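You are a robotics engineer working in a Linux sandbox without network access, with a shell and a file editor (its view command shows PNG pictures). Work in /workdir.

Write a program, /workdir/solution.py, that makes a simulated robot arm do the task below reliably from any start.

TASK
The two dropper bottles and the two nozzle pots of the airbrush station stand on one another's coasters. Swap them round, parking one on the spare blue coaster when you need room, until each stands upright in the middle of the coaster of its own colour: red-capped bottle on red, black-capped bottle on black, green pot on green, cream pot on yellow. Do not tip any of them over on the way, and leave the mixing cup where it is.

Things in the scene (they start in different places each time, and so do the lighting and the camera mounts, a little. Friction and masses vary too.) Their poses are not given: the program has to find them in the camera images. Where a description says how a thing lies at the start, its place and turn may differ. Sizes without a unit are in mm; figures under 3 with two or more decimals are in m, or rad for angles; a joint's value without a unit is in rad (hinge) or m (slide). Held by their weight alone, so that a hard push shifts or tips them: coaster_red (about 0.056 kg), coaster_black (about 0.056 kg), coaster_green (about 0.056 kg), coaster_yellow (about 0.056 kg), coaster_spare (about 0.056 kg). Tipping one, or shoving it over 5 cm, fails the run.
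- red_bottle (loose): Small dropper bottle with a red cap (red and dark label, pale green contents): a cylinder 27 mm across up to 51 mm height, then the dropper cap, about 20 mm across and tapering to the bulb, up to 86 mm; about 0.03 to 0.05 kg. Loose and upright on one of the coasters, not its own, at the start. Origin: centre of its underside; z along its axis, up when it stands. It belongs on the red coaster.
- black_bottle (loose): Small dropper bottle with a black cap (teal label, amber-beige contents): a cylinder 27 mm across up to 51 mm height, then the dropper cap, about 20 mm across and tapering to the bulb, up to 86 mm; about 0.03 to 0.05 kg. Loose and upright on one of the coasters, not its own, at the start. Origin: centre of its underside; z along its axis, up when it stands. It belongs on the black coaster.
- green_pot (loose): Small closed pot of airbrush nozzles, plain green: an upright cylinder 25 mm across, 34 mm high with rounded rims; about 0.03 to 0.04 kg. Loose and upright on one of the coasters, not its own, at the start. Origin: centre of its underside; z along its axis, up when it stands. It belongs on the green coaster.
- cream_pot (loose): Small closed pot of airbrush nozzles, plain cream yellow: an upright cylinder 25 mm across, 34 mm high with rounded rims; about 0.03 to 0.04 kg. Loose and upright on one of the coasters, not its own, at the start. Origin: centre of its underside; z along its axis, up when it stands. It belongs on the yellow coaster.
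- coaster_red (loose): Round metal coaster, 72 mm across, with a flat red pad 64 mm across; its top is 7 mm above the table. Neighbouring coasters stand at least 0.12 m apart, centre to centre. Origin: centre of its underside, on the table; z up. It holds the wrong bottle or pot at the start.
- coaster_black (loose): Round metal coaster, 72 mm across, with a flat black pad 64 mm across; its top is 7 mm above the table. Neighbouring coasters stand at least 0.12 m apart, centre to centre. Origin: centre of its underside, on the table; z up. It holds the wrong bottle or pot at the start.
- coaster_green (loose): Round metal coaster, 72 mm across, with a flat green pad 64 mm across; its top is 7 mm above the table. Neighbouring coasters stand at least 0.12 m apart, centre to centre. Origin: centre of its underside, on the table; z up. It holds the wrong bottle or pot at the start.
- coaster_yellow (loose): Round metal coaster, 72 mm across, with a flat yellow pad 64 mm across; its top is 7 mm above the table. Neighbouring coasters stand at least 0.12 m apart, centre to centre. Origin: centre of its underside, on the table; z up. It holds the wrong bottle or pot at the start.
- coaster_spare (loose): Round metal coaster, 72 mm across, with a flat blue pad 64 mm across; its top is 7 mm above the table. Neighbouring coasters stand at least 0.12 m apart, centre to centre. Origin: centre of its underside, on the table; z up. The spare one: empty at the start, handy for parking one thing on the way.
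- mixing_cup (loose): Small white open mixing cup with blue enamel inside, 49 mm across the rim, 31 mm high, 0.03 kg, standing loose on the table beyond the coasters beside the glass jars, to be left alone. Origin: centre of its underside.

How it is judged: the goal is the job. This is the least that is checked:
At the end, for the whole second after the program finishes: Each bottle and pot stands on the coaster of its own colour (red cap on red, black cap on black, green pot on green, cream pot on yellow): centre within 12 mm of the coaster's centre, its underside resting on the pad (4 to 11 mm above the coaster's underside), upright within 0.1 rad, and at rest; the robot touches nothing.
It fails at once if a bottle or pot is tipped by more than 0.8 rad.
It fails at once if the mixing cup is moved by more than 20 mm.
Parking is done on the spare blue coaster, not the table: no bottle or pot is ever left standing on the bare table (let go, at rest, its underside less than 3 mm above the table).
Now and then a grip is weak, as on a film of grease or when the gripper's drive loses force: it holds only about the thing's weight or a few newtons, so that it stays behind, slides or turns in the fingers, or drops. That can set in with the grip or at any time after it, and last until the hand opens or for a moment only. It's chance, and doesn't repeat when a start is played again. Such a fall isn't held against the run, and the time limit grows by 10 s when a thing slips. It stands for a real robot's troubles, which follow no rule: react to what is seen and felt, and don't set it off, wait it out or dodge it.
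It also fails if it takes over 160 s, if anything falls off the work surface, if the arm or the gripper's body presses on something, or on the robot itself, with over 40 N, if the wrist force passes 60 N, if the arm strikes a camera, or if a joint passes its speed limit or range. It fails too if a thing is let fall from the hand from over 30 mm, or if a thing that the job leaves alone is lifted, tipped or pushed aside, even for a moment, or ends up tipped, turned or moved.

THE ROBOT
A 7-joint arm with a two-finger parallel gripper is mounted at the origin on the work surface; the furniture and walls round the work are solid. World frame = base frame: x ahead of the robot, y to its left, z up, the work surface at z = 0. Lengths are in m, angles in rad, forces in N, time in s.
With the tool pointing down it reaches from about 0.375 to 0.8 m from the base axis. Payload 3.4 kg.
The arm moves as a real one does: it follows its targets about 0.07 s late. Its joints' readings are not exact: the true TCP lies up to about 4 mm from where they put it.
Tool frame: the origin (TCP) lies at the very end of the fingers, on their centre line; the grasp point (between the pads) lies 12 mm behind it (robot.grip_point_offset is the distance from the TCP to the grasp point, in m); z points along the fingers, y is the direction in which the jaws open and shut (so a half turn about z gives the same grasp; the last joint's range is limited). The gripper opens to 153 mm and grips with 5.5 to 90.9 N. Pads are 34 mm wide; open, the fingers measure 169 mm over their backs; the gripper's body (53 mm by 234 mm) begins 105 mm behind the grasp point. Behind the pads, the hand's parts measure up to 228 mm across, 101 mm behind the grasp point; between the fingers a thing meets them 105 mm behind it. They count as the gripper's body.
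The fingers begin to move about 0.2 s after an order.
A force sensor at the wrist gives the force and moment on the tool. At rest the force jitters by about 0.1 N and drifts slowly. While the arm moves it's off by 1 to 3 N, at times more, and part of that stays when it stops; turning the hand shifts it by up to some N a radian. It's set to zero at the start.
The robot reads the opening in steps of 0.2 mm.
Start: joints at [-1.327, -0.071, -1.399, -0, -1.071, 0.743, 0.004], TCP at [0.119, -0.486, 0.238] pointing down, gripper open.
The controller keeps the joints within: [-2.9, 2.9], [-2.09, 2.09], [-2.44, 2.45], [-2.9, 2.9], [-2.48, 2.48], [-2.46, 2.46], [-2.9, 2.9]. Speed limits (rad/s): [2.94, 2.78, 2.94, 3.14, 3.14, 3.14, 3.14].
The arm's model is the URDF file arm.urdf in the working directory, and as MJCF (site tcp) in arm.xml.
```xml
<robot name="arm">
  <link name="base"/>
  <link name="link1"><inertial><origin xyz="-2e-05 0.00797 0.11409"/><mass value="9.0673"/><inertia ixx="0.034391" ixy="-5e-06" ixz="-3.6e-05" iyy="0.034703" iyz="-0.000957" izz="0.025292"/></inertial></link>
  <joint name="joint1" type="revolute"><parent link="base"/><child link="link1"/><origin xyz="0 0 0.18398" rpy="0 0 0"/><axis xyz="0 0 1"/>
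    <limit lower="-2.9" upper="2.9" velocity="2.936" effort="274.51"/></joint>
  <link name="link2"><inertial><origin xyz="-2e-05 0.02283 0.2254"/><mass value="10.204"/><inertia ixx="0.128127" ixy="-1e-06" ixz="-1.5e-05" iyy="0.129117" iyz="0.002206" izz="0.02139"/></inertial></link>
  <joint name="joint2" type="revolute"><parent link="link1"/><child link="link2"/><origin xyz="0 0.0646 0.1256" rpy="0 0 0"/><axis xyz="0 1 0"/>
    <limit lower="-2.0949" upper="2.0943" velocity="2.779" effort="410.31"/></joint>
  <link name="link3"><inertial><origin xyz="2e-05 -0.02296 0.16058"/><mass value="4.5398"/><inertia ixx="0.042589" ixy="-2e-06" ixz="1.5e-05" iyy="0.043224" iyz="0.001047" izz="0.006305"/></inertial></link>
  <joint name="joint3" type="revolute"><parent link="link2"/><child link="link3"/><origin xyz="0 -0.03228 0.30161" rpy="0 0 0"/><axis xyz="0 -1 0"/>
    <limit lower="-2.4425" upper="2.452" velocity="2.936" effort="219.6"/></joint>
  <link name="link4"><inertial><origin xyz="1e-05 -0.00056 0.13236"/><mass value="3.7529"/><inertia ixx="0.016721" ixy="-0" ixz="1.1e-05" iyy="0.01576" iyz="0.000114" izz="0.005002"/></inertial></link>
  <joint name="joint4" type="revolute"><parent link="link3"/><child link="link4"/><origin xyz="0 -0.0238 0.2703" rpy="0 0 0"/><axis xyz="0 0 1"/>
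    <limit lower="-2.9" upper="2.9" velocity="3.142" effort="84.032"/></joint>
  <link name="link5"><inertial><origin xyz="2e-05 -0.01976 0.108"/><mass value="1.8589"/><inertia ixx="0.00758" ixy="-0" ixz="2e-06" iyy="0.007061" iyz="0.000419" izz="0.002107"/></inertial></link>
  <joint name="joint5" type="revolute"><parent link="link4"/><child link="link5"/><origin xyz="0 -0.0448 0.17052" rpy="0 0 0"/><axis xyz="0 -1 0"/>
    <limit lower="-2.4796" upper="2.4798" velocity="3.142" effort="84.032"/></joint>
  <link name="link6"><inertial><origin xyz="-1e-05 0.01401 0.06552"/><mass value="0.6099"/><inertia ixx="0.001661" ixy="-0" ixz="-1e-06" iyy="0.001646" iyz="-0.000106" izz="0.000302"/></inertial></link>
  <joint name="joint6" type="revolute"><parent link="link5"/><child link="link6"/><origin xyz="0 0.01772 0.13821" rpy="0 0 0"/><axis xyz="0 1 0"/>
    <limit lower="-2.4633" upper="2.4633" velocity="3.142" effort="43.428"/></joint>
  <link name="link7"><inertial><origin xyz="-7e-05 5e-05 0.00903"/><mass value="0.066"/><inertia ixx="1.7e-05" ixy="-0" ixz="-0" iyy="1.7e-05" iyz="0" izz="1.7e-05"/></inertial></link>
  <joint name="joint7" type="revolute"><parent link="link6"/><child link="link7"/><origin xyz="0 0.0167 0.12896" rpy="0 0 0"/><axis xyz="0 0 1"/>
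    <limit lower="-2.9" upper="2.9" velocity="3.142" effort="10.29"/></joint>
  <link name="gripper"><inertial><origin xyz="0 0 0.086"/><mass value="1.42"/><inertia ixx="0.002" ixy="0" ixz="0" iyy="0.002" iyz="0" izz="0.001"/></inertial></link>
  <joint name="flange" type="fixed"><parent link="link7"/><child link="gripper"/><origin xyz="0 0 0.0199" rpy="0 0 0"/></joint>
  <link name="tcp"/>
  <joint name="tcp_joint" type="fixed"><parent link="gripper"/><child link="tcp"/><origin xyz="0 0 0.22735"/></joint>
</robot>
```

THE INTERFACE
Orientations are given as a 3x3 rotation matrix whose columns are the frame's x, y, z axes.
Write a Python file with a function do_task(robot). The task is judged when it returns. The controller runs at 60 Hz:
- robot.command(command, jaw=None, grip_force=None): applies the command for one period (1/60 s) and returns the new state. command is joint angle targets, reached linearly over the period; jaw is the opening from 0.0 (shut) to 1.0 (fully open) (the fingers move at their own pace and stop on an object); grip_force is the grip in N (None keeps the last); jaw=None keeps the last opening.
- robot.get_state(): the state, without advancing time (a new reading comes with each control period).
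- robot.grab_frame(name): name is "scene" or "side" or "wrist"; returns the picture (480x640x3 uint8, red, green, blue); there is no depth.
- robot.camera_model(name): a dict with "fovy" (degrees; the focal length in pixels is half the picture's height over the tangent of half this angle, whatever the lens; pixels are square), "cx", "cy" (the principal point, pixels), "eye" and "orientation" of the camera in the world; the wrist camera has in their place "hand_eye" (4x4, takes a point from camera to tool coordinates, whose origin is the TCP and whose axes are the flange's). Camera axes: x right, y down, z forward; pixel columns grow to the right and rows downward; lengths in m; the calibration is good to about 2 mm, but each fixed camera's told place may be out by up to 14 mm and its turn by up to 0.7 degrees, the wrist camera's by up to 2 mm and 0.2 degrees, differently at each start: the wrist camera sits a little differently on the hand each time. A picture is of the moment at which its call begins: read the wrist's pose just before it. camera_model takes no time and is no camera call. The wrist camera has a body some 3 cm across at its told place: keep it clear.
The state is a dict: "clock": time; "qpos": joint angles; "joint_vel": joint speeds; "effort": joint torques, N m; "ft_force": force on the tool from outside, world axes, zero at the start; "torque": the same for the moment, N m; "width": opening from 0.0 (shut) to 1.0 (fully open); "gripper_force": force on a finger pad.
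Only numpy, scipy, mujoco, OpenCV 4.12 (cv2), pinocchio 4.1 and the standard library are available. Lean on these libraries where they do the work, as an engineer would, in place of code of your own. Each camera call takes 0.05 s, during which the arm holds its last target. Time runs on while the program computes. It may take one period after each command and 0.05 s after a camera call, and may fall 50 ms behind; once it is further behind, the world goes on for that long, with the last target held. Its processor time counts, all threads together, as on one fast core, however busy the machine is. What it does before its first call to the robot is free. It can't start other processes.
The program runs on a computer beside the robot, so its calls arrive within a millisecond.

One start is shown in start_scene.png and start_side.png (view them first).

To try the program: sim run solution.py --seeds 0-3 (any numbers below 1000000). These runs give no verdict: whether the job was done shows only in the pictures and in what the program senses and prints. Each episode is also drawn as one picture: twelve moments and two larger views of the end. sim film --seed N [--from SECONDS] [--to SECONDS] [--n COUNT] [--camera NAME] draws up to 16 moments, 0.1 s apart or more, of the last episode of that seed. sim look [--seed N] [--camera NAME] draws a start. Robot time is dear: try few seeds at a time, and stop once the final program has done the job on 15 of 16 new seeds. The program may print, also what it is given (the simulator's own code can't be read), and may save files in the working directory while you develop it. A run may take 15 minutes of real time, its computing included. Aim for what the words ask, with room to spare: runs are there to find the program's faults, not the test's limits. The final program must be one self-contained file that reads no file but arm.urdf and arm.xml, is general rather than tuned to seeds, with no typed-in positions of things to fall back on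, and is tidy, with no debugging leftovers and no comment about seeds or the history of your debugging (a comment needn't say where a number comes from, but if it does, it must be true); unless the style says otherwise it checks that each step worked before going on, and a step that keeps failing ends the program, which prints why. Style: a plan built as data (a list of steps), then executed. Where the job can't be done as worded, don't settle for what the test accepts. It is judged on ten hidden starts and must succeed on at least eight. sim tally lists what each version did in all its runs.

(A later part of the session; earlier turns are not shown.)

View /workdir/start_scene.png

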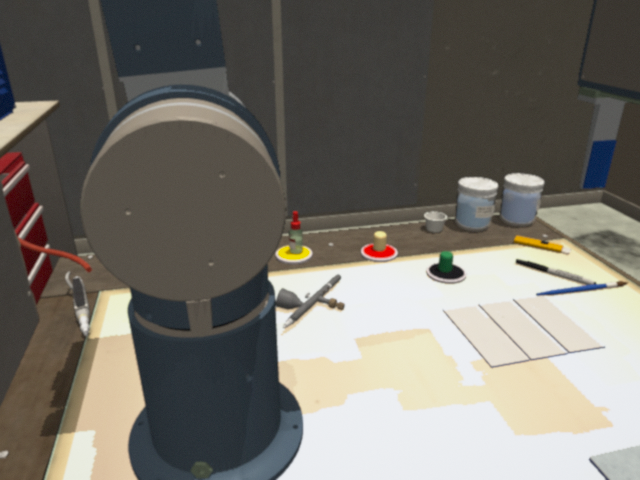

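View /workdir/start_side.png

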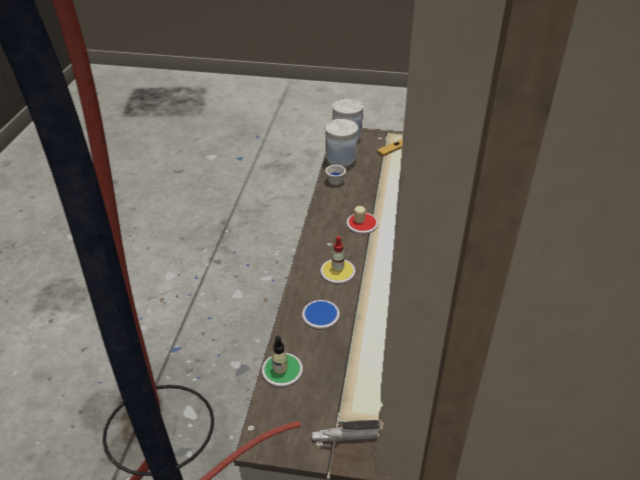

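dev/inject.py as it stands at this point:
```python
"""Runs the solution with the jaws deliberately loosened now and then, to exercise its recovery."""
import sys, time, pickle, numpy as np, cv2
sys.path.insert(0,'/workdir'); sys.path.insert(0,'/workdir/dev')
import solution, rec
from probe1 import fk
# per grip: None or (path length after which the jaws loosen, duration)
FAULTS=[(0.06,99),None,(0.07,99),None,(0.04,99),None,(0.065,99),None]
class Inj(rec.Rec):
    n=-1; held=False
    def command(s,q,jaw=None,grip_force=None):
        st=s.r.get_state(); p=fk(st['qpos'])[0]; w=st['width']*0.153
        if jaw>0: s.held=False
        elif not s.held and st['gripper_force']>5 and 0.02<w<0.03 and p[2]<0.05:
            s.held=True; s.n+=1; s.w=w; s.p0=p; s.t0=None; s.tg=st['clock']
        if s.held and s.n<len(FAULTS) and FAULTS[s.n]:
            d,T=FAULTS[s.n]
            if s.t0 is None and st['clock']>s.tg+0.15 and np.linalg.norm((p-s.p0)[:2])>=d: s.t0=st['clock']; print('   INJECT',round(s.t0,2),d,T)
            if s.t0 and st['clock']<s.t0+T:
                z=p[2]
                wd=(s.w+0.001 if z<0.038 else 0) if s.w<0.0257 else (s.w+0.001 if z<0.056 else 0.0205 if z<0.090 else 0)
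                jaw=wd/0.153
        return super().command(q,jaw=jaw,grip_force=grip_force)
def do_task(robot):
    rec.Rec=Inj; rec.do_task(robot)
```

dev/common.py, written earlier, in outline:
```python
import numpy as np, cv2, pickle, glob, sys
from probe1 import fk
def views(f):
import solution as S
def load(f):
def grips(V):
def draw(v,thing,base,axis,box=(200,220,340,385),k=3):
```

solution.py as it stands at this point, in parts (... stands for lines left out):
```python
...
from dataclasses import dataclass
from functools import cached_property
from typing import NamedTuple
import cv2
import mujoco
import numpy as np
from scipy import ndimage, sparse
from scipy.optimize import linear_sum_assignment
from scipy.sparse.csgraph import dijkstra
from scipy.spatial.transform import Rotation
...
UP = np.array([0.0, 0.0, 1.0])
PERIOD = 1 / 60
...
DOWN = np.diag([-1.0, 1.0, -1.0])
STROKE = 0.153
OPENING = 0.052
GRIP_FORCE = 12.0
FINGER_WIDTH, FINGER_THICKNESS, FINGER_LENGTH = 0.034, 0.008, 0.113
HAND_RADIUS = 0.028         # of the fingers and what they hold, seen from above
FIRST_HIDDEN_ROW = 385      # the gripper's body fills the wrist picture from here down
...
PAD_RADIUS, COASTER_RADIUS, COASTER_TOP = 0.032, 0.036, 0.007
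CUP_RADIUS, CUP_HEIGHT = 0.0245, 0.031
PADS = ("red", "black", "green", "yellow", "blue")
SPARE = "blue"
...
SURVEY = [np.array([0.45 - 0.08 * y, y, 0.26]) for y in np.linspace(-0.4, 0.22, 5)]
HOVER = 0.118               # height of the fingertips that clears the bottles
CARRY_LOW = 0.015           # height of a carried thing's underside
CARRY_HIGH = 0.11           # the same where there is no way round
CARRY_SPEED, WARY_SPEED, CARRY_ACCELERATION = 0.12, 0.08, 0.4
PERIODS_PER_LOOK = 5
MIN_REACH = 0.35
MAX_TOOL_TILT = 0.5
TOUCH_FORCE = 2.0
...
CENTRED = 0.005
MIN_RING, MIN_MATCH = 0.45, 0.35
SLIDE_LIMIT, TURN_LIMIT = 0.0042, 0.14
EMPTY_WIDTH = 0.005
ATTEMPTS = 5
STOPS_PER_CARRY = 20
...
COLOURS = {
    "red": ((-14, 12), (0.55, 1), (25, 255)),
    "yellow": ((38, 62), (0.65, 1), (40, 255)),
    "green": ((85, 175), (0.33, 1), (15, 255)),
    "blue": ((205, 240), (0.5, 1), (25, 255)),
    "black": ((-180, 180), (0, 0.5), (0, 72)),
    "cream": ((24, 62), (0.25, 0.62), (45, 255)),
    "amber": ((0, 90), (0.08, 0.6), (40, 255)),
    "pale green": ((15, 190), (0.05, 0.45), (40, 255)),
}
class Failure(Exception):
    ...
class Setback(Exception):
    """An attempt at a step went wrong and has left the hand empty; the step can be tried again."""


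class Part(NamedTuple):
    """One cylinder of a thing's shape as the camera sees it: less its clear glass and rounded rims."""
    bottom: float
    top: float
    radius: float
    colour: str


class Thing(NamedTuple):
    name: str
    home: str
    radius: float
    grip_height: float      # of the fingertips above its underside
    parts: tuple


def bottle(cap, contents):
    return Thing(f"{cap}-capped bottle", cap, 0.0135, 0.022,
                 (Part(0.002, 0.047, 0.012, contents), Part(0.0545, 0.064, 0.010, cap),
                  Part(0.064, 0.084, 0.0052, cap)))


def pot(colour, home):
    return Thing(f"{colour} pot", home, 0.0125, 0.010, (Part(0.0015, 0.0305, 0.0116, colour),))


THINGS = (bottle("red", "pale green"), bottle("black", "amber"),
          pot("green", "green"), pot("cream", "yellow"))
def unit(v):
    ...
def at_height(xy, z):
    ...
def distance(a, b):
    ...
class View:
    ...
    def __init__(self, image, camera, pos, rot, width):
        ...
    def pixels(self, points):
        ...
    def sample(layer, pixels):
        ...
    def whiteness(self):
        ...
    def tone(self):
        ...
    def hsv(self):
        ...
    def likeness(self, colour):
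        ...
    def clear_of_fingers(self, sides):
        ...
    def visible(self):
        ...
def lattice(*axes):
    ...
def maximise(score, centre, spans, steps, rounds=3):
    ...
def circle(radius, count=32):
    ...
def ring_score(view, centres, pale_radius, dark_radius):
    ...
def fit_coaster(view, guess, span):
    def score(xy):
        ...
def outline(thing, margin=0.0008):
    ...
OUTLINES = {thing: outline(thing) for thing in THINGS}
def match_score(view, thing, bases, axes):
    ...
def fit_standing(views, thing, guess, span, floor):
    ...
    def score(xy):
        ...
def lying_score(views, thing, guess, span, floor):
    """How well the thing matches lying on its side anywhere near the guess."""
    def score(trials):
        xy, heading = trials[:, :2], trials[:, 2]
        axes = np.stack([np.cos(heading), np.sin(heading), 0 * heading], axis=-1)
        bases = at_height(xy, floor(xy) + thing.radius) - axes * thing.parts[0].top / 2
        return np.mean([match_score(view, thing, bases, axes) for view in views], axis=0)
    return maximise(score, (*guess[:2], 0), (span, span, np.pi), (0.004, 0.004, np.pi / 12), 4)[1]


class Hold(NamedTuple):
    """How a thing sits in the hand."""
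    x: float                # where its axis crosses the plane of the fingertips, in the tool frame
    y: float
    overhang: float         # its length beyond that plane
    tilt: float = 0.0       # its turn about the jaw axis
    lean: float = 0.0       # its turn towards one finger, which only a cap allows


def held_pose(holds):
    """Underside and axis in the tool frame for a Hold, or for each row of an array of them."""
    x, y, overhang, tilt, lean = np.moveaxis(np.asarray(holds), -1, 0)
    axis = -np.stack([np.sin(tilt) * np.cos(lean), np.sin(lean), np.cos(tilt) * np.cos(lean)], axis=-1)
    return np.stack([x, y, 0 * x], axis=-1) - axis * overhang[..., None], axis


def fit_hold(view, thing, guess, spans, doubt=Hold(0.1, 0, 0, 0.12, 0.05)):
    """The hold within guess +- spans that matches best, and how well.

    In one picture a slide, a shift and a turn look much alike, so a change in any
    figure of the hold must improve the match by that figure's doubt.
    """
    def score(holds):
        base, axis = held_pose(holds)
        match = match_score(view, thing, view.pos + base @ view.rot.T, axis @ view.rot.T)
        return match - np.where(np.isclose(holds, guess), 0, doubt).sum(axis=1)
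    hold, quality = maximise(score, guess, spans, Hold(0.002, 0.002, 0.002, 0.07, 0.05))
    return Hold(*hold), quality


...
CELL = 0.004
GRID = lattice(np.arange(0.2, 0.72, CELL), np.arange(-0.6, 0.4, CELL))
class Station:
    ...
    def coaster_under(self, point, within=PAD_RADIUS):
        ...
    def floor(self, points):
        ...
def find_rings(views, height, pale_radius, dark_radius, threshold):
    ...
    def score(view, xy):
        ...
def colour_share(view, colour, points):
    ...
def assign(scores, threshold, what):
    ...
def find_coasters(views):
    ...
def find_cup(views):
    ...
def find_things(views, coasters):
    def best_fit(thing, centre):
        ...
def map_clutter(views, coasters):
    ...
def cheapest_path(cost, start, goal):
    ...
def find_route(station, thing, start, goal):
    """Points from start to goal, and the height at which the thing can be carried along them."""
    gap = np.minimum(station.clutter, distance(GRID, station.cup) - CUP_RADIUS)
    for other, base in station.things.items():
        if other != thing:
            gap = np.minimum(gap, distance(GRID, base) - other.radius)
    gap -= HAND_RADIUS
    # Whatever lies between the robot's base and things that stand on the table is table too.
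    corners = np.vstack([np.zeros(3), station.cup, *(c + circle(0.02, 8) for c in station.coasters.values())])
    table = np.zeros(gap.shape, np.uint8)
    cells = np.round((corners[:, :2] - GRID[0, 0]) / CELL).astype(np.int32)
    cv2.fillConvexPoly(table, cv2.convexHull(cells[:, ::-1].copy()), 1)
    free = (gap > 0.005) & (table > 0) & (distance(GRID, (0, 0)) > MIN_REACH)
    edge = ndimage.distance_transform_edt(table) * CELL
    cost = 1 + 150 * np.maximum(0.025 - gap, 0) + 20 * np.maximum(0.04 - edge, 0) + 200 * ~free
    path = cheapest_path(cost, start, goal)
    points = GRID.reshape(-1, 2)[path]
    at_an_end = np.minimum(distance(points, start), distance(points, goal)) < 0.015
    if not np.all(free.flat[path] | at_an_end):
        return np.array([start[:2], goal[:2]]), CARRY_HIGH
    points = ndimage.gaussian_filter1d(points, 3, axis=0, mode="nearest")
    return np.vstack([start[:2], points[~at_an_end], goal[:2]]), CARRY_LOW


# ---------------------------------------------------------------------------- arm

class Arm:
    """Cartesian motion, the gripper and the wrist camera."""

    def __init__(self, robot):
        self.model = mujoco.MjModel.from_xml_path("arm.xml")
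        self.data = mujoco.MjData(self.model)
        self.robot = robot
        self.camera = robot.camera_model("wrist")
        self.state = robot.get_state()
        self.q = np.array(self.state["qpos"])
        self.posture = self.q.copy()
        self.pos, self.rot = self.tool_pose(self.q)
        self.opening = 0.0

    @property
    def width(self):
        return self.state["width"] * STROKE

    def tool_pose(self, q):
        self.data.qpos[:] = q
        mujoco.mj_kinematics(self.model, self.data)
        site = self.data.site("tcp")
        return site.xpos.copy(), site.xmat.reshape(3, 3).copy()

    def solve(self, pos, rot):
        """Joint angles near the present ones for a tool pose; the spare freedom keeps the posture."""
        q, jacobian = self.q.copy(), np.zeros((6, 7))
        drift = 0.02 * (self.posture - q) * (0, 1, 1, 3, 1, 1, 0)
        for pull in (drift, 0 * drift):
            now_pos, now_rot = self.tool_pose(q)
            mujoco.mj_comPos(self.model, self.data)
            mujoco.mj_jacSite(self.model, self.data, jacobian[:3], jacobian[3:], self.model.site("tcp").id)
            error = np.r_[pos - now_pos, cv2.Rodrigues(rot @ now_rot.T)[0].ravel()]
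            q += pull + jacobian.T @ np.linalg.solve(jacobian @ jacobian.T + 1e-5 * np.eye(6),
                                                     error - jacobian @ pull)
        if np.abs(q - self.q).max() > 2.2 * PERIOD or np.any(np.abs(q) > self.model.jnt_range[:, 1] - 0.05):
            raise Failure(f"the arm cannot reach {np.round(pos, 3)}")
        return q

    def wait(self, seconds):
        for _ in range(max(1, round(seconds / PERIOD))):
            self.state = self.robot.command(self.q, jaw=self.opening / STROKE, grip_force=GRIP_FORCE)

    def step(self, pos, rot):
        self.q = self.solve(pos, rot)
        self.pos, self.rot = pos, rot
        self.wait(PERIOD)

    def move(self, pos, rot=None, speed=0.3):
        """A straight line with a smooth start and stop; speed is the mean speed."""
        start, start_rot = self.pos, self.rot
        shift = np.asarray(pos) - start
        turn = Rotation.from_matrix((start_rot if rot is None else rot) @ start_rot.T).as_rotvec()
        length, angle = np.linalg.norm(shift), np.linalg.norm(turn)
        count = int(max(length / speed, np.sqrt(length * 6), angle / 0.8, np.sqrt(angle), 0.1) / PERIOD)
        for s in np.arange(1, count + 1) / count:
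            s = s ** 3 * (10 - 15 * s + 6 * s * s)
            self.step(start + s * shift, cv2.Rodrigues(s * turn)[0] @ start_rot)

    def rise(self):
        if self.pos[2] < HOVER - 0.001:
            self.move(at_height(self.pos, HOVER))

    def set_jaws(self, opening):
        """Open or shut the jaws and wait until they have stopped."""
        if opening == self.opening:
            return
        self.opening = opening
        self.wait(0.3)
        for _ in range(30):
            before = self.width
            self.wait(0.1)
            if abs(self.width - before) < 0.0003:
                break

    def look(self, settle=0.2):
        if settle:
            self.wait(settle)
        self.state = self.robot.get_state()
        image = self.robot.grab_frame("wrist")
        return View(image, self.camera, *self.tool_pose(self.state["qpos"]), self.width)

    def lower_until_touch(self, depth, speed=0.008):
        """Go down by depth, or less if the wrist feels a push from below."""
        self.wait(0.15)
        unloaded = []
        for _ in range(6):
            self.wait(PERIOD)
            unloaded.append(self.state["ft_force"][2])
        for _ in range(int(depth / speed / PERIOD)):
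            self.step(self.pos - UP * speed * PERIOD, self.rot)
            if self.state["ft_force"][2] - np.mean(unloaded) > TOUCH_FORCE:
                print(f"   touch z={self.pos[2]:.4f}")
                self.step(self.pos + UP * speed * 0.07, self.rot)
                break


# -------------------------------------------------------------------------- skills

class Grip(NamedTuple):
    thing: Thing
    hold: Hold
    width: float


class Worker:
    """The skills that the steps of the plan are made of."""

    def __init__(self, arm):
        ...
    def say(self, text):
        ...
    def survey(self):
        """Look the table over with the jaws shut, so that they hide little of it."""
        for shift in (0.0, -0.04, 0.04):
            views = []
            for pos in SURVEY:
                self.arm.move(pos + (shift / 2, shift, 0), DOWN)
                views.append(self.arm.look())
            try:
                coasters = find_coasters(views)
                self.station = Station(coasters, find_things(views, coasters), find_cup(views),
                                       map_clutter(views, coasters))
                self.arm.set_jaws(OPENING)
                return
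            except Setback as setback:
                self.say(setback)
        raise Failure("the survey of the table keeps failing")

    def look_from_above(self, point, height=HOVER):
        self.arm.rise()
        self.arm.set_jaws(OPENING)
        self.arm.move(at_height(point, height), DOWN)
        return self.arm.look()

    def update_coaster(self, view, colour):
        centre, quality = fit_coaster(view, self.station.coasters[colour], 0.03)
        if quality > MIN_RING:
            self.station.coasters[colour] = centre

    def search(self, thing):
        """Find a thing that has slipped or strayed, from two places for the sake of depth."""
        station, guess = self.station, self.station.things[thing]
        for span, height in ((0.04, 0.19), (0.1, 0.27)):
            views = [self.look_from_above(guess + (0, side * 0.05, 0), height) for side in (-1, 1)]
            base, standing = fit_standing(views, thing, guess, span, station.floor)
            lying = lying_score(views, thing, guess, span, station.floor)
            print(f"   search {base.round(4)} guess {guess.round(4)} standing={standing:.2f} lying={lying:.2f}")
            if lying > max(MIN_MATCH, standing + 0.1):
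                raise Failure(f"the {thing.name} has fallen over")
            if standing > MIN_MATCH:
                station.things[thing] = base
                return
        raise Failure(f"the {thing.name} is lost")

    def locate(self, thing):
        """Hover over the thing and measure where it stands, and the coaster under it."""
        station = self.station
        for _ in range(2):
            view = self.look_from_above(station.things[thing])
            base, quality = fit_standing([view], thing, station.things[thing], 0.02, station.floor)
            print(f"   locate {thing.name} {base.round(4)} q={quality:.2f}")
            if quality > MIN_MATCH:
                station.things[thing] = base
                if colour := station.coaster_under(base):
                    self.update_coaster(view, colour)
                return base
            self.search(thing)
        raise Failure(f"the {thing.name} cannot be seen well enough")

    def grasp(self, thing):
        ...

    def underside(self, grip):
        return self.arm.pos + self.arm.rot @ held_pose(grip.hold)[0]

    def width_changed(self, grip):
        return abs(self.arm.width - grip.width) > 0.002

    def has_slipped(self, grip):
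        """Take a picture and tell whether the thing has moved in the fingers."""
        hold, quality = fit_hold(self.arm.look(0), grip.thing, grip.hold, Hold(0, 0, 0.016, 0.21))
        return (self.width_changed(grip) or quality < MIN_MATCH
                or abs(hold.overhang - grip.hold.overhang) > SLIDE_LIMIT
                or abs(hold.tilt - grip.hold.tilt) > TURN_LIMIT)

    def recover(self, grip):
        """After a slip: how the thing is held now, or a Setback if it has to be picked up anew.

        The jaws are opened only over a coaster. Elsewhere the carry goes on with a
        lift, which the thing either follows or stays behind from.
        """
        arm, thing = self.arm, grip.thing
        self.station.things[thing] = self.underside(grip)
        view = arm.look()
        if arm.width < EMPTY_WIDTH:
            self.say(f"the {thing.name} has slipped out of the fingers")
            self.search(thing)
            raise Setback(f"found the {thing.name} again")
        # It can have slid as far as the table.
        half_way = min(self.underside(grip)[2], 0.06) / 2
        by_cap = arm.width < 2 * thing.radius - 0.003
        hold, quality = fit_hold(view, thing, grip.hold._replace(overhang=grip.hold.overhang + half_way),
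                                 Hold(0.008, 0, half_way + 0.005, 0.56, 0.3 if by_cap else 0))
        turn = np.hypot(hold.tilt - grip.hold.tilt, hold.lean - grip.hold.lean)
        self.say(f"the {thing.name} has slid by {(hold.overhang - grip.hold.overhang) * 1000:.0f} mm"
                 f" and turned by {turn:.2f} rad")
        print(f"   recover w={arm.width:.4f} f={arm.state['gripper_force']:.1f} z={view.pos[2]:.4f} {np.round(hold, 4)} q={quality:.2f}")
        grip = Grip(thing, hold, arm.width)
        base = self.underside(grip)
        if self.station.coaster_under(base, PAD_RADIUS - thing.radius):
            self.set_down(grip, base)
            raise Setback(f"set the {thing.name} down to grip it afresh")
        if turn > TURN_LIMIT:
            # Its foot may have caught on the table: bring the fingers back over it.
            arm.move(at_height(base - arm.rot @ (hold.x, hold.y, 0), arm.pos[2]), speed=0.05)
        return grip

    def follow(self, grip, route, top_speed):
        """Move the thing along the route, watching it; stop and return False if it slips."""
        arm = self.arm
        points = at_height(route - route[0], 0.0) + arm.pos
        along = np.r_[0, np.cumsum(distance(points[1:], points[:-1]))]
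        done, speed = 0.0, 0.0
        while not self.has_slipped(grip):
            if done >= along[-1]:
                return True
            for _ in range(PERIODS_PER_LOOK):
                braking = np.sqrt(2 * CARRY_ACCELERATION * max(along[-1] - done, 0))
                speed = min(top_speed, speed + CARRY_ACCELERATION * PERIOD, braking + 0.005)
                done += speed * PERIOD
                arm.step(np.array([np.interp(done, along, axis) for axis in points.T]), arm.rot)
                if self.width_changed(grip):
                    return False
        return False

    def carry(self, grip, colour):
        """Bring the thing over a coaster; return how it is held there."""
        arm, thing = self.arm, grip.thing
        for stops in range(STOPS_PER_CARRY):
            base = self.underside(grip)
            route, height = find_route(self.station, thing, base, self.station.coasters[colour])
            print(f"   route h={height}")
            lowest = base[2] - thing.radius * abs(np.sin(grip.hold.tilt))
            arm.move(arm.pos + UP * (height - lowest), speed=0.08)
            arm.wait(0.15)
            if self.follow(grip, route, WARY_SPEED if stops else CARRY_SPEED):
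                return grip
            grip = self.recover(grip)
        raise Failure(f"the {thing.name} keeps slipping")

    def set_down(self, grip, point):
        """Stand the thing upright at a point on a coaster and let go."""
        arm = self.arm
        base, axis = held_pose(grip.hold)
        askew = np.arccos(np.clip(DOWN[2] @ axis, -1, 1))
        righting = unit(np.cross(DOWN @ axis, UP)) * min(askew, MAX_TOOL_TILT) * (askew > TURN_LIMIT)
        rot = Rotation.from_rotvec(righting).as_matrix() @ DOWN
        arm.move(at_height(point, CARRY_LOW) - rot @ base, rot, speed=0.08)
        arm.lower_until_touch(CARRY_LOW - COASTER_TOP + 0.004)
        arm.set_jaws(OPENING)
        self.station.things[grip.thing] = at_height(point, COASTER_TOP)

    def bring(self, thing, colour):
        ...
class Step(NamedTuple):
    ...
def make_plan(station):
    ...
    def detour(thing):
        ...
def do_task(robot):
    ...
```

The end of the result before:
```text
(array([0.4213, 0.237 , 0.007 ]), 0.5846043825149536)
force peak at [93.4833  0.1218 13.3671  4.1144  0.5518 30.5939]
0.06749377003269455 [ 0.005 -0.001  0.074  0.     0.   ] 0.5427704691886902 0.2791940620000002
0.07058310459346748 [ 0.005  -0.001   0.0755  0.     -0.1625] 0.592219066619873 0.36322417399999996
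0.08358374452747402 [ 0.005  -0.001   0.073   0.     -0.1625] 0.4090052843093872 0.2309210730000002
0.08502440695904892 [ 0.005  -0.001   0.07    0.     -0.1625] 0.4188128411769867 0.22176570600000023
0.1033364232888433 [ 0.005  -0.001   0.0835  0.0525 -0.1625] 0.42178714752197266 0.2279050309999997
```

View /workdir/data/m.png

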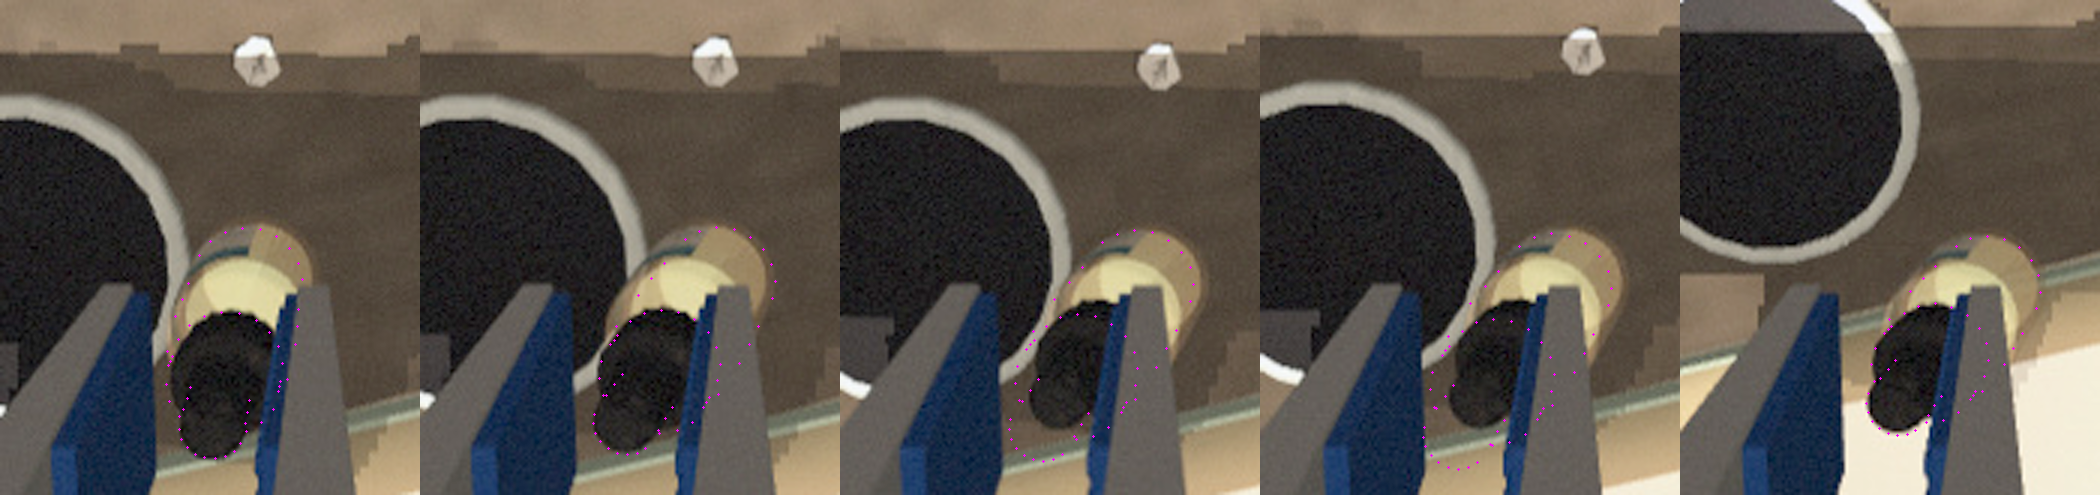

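```bash
cd /workdir; python - <<'E'
s=open('solution.py').read()
def rep(a,b):
    global s
    assert s.count(a)==1,(a,s.count(a)); s=s.replace(a,b)
def between(a,b,new):
    global s
    i=s.index(a); j=s.index(b,i) if b else len(s); s=s[:i]+new+s[j:]
between('    lean: float','def fit_hold','''

def held_pose(holds):
    """Underside and axis in the tool frame for a Hold, or for each row of an array of them."""
    x, y, overhang, tilt = np.moveaxis(np.asarray(holds), -1, 0)
    axis = -np.stack([np.sin(tilt), 0 * tilt, np.cos(tilt)], axis=-1)
    return np.stack([x, y, 0 * x], axis=-1) - axis * overhang[..., None], axis


''')
rep('Hold(0.1, 0, 0, 0.12, 0.05)','Hold(0.1, 0, 0, 0.12)')
rep('Hold(0.002, 0.002, 0.002, 0.07, 0.05)','Hold(0.002, 0.002, 0.002, 0.07)')
rep('''    radius: float
    grip_height''','''    radius: float
    height: float
    grip_height''')
rep('cap, 0.0135, 0.022,','cap, 0.0135, 0.086, 0.02,')
rep('home, 0.0125, 0.010,','home, 0.0125, 0.034, 0.01,')
rep('''    hold: Hold
    width: float
''','''    hold: Hold
    width: float

    @property
    def by_the_tip(self):
        """Whether the fingers have slid off its body, onto a bottle's cap or a pot's rim."""
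        return self.width < 2 * self.thing.radius - 0.003
''')
between('    def has_slipped','    def follow','''    def has_slipped(self, grip):
        """Whether the thing has moved in the fingers, by the jaws' width and by a picture."""
        if grip.by_the_tip:
            return self.width_changed(grip)
        hold, quality = fit_hold(self.arm.look(0), grip.thing, grip.hold, Hold(0, 0, 0.016, 0.21))
        return (self.width_changed(grip) or quality < MIN_MATCH
                or abs(hold.overhang - grip.hold.overhang) > SLIDE_LIMIT
                or abs(hold.tilt - grip.hold.tilt) > TURN_LIMIT)

    def measure_again(self, grip):
        """How the thing is held after a slip."""
        view, thing, old = self.arm.look(), grip.thing, grip.hold
        grip = grip._replace(width=self.arm.width)
        if grip.by_the_tip:
            # A picture tells too little now: take it to hang as low as it possibly can.
            return grip._replace(hold=Hold(old.x, old.y, thing.height))
        half_way = min(self.underside(grip)[2], thing.height) / 2
        hold, quality = fit_hold(view, thing, old._replace(overhang=old.overhang + half_way),
                           Hold(0.008, 0, half_way + 0.005, 0.63))
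        print(f"   recover w={self.arm.width:.4f} f={self.arm.state['gripper_force']:.1f} z={view.pos[2]:.4f} {np.round(hold, 4)} q={quality:.2f}")
        return grip._replace(hold=hold)

    def recover(self, before):
        """After a slip: the grip to carry on with, or a Setback if the thing must be picked up anew.

        The jaws are opened only over a coaster. Elsewhere the carry goes on with a
        lift, and the thing either comes along or stays behind.
        """
        arm, thing = self.arm, before.thing
        grip = self.measure_again(before)
        base = self.underside(grip)
        if grip.width < EMPTY_WIDTH:
            self.say(f"the {thing.name} has slipped out of the fingers")
            self.search(thing, base)
            raise Setback(f"found the {thing.name} again")
        turn = abs(grip.hold.tilt - before.hold.tilt)
        slide = "to its tip" if grip.by_the_tip else f"{(grip.hold.overhang - before.hold.overhang) * 1000:.0f} mm"
        self.say(f"the {thing.name} has slid {slide} and turned {turn:.2f} rad in the fingers")
        if self.station.coaster_under(base, PAD_RADIUS - thing.radius):
            self.set_down(grip, base)
            raise Setback(f"set the {thing.name} down to grip it afresh")
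        if turn > TURN_LIMIT:
            # Its foot may have caught on the table: bring the fingers back over it.
            arm.move(at_height(base - arm.rot @ (grip.hold.x, grip.hold.y, 0), arm.pos[2]), speed=0.05)
        return grip

''')
rep('''    def search(self, thing):''','''    def search(self, thing, guess):''')
rep('station, guess = self.station, self.station.things[thing]','station = self.station')
rep('''            self.search(thing)
''','''            self.search(thing, station.things[thing])
''')
rep('UP * (height - lowest), speed=0.08)','UP * max(height - lowest, 0), speed=0.08)')
between('        arm = self.arm\n        base, axis = held_pose(grip.hold)','        arm.set_jaws(OPENING)\n        self.station.things[grip','''        arm, thing, tilt = self.arm, grip.thing, grip.hold.tilt
        righting = -np.clip(tilt, -MAX_TOOL_TILT, MAX_TOOL_TILT) if abs(tilt) > TURN_LIMIT else 0.0
        rot = DOWN @ Rotation.from_euler("y", righting).as_matrix()
        height = min(self.underside(grip)[2], CARRY_LOW)
        arm.move(at_height(point, height) - rot @ held_pose(grip.hold)[0], rot, speed=0.08)
        unknown = thing.height - thing.parts[0].top if grip.by_the_tip else 0.0
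        arm.lower_until_touch(height - COASTER_TOP + unknown + 0.004)
''')
rep('self.station.things[grip.thing] =','self.station.things[thing] =')
open('solution.py','w').write(s)
E
sim run dev/inject.py --seeds 8-9 > data/log3.txt; grep -v 'locate\|h=0.015\|check:\|move:\|park:' data/log3.txt; grep -o 'locate.*' data/log3.txt | awk '{print $NF,$2}' | sort | head -5
```

```text
seed 8: ran (119.17 s, 1.01 s of it while the program computed)
  peaks (forces smoothed over 0.04 s; joint_speed as a share of its limit): {'wrist_N': 11.12, 'joint_speed': 0.45}
  printed:
       grasp w=0.0268 f=12.0 [ 0.0005 -0.001   0.0209  0.    ] q=0.79
       INJECT 12.06 0.06 99
       recover w=0.0278 f=0.0 z=0.0359 [-0.0065 -0.001   0.0359  0.    ] q=0.67
     12.7 s  the red-capped bottle has slid 15 mm and turned 0.00 rad in the fingers
       recover w=0.0278 f=0.0 z=0.0506 [-0.004  -0.001   0.0554  0.    ] q=0.66
     13.4 s  the red-capped bottle has slid 20 mm and turned 0.00 rad in the fingers
     14.2 s  the red-capped bottle has slid to its tip and turned 0.00 rad in the fingers
     15.0 s  the red-capped bottle has slipped out of the fingers
       search [ 0.4281 -0.0026  0.    ] guess [ 0.4271 -0.0021  0.015 ] standing=0.46 lying=0.19
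     18.0 s  found the red-capped bottle again
       grasp w=0.0268 f=12.0 [ 0.     -0.0015  0.0279  0.    ] q=0.76
       touch z=0.0348
     28.1 s  the red-capped bottle stands on the blue coaster, 1.5 mm off centre
       grasp w=0.0246 f=12.0 [0.0015 0.     0.0106 0.    ] q=1.00
       INJECT 32.51 0.07 99
       recover w=0.0257 f=0.0 z=0.0257 [0.0015 0.     0.0261 0.    ] q=0.90
     33.1 s  the cream pot has slid 16 mm and turned 0.00 rad in the fingers
     33.8 s  the cream pot has slipped out of the fingers
       search [ 0.3817 -0.296   0.    ] guess [ 0.3802 -0.296   0.0071] standing=0.76 lying=0.34
     37.2 s  found the cream pot again
       grasp w=0.0246 f=12.0 [0.001  0.     0.0176 0.    ] q=0.94
       touch z=0.0242
     49.3 s  the cream pot stands on the yellow coaster, 0.5 mm off centre
       grasp w=0.0268 f=12.0 [ 0.0005 -0.001   0.0208  0.    ] q=0.81
       INJECT 53.59 0.04 99
       recover w=0.0278 f=0.1 z=0.0357 [ 0.0005 -0.001   0.0363  0.    ] q=0.71
     54.2 s  the red-capped bottle has slid 16 mm and turned 0.00 rad in the fingers
       recover w=0.0278 f=0.1 z=0.0510 [ 0.0025 -0.001   0.0543  0.    ] q=0.68
     54.9 s  the red-capped bottle has slid 18 mm and turned 0.00 rad in the fingers
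     55.7 s  the red-capped bottle has slid to its tip and turned 0.00 rad in the fingers
     56.5 s  the red-capped bottle has slipped out of the fingers
       search [ 0.422  -0.3096  0.    ] guess [ 0.422  -0.3101  0.015 ] standing=0.42 lying=0.37
     59.5 s  found the red-capped bottle again
       grasp w=0.0268 f=12.0 [ 0.001  -0.001   0.0278  0.    ] q=0.74
       touch z=0.0344
     67.2 s  the red-capped bottle stands on the red coaster, 0.6 mm off centre
       grasp w=0.0268 f=12.0 [ 0.0005 -0.001   0.0209  0.    ] q=0.79
       INJECT 72.59 0.065 99
       recover w=0.0278 f=0.0 z=0.0358 [ 0.0005 -0.001   0.0354  0.    ] q=0.71
     73.1 s  the black-capped bottle has slid 14 mm and turned 0.00 rad in the fingers
       recover w=0.0278 f=0.1 z=0.0501 [ 0.0005 -0.001   0.0509  0.    ] q=0.72
     73.9 s  the black-capped bottle has slid 16 mm and turned 0.00 rad in the fingers
     74.6 s  the black-capped bottle has slid to its tip and turned 0.00 rad in the fingers
     75.5 s  the black-capped bottle has slipped out of the fingers
       search [0.402  0.1384 0.    ] guess [0.404  0.1384 0.015 ] standing=0.41 lying=0.20
     78.5 s  found the black-capped bottle again
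       grasp w=0.0268 f=12.0 [ 0.0005 -0.001   0.0278  0.    ] q=0.74
       touch z=0.0347
     90.5 s  the black-capped bottle stands on the blue coaster, 0.5 mm off centre
       grasp w=0.0246 f=12.0 [0.001  0.     0.0106 0.    ] q=0.98
       touch z=0.0171
    101.9 s  the green pot stands on the green coaster, 0.3 mm off centre
       grasp w=0.0268 f=12.0 [ 0.001  -0.0005  0.0208  0.    ] q=0.82
       touch z=0.0272
    111.6 s  the black-capped bottle stands on the black coaster, 1.2 mm off centre
    113.2 s  the red-capped bottle stands on the red coaster, 0.5 mm off centre
    114.8 s  the black-capped bottle stands on the black coaster, 0.8 mm off centre
    116.0 s  the cream pot stands on the yellow coaster, 0.6 mm off centre
    117.2 s  the green pot stands on the green coaster, 0.5 mm off centre
    117.2 s  done
    data/r_1799221219407.pkl
seed 9: ran (39.98 s, 1.29 s of it while the program computed)
  peaks (forces smoothed over 0.04 s; joint_speed as a share of its limit): {'wrist_N': 9.53, 'joint_speed': 0.37}
  printed:
       grasp w=0.0246 f=12.0 [ 0.002  -0.001   0.0106  0.    ] q=0.92
       INJECT 12.53 0.06 99
       recover w=0.0257 f=0.1 z=0.0257 [ 0.002  -0.001   0.0271  0.    ] q=0.97
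     13.1 s  the green pot has slid 16 mm and turned 0.00 rad in the fingers
     13.9 s  the green pot has slipped out of the fingers
       search [ 0.4815 -0.1145  0.    ] guess [ 0.48   -0.1135  0.0081] standing=0.77 lying=0.31
     17.2 s  found the green pot again
       grasp w=0.0246 f=12.0 [ 0.0015 -0.0015  0.0176  0.    ] q=0.94
       touch z=0.0241
     24.8 s  the green pot stands on the blue coaster, 1.3 mm off centre
       grasp w=0.0268 f=12.0 [ 0.0005 -0.0025  0.0209  0.    ] q=0.76
       INJECT 29.47 0.07 99
       recover w=0.0278 f=0.1 z=0.0358 [ 0.0005 -0.0025  0.0369  0.    ] q=0.62
     30.1 s  the black-capped bottle has slid 16 mm and turned 0.00 rad in the fingers
       recover w=0.0278 f=0.1 z=0.0515 [ 0.0005 -0.0025  0.0544  0.    ] q=0.54
     30.8 s  the black-capped bottle has slid 18 mm and turned 0.00 rad in the fingers
     31.6 s  the black-capped bottle has slid to its tip and turned 0.00 rad in the fingers
     32.4 s  the black-capped bottle has slipped out of the fingers
       search [0.411  0.1337 0.    ] guess [0.412  0.1332 0.015 ] standing=0.33 lying=0.19
       search [0.411  0.1332 0.    ] guess [0.412  0.1332 0.015 ] standing=0.30 lying=0.18
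     37.7 s  giving up: the black-capped bottle is lost
    data/r_1799220851888.pkl
seed 8 drawn, picture: /workdir/pics/film_17_8.png
seed 9 drawn, picture: /workdir/pics/film_17_9.png
2 run
q=0.53 red-capped
q=0.57 black-capped
q=0.59 black-capped
q=0.66 black-capped
q=0.66 black-capped
```

```bash
cd /workdir; cat > dev/t15.py <<'E'
from common import *
T=S.THINGS; ims=[]
def show(vs,th,g):
    for v in vs:
        b,q=S.fit_standing([v],th,np.array(g),.01,lambda xy:0.)
        xy=S.lattice(*[np.arange(-.06,.06,.002)]*2).reshape(-1,2); xy=xy[np.linalg.norm(xy,axis=1)>.012]+b[:2]
        print(th.name,v.pos,b,f'{q:.2f} second {S.match_score(v,th,S.at_height(xy,0.),S.UP).max():.2f}')
        u=v.pixels(b[None])[0].astype(int); ims.append(draw(v,th,b,S.UP,(u[0]-50,u[1]-35,u[0]+50,u[1]+75),4))
V,L=load('data/r_1799220851888.pkl'); show(V[-4:],T[1],(.411,.1337,0))
V,L=load('data/r_1799221219407.pkl')
show([v for v in V if 56.6<v.t<61 and v.width>.04][:3],T[0],(.422,-.3096,0))
show([v for v in V if 75.6<v.t<80 and v.width>.04][:3],T[1],(.402,.1384,0))
sheet(ims,5)
E
python dev/t15.py
```

View /workdir/data/m.png

```text
black-capped bottle [0.411  0.0831 0.1888] [0.413  0.1337 0.    ] 0.45 second 0.25
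black-capped bottle [0.4118 0.1826 0.1899] [0.411  0.1327 0.    ] 0.42 second 0.12
black-capped bottle [0.4114 0.0834 0.2692] [0.413  0.1342 0.    ] 0.37 second 0.21
black-capped bottle [0.4118 0.1828 0.2699] [0.4105 0.1327 0.    ] 0.37 second 0.11
red-capped bottle [ 0.4203 -0.3589  0.1875] [ 0.4235 -0.3091  0.    ] 0.48 second 0.29
red-capped bottle [ 0.4222 -0.2608  0.19  ] [ 0.4215 -0.3106  0.    ] 0.45 second 0.30
red-capped bottle [ 0.4225 -0.31    0.119 ] [ 0.4225 -0.3096  0.    ] 0.52 second 0.33
black-capped bottle [0.403  0.0882 0.1888] [0.4035 0.1389 0.    ] 0.61 second 0.21
black-capped bottle [0.4038 0.1877 0.1899] [0.4015 0.1379 0.    ] 0.53 second 0.21
black-capped bottle [0.4039 0.1391 0.1201] [0.4025 0.1384 0.    ] 0.60 second 0.23
```

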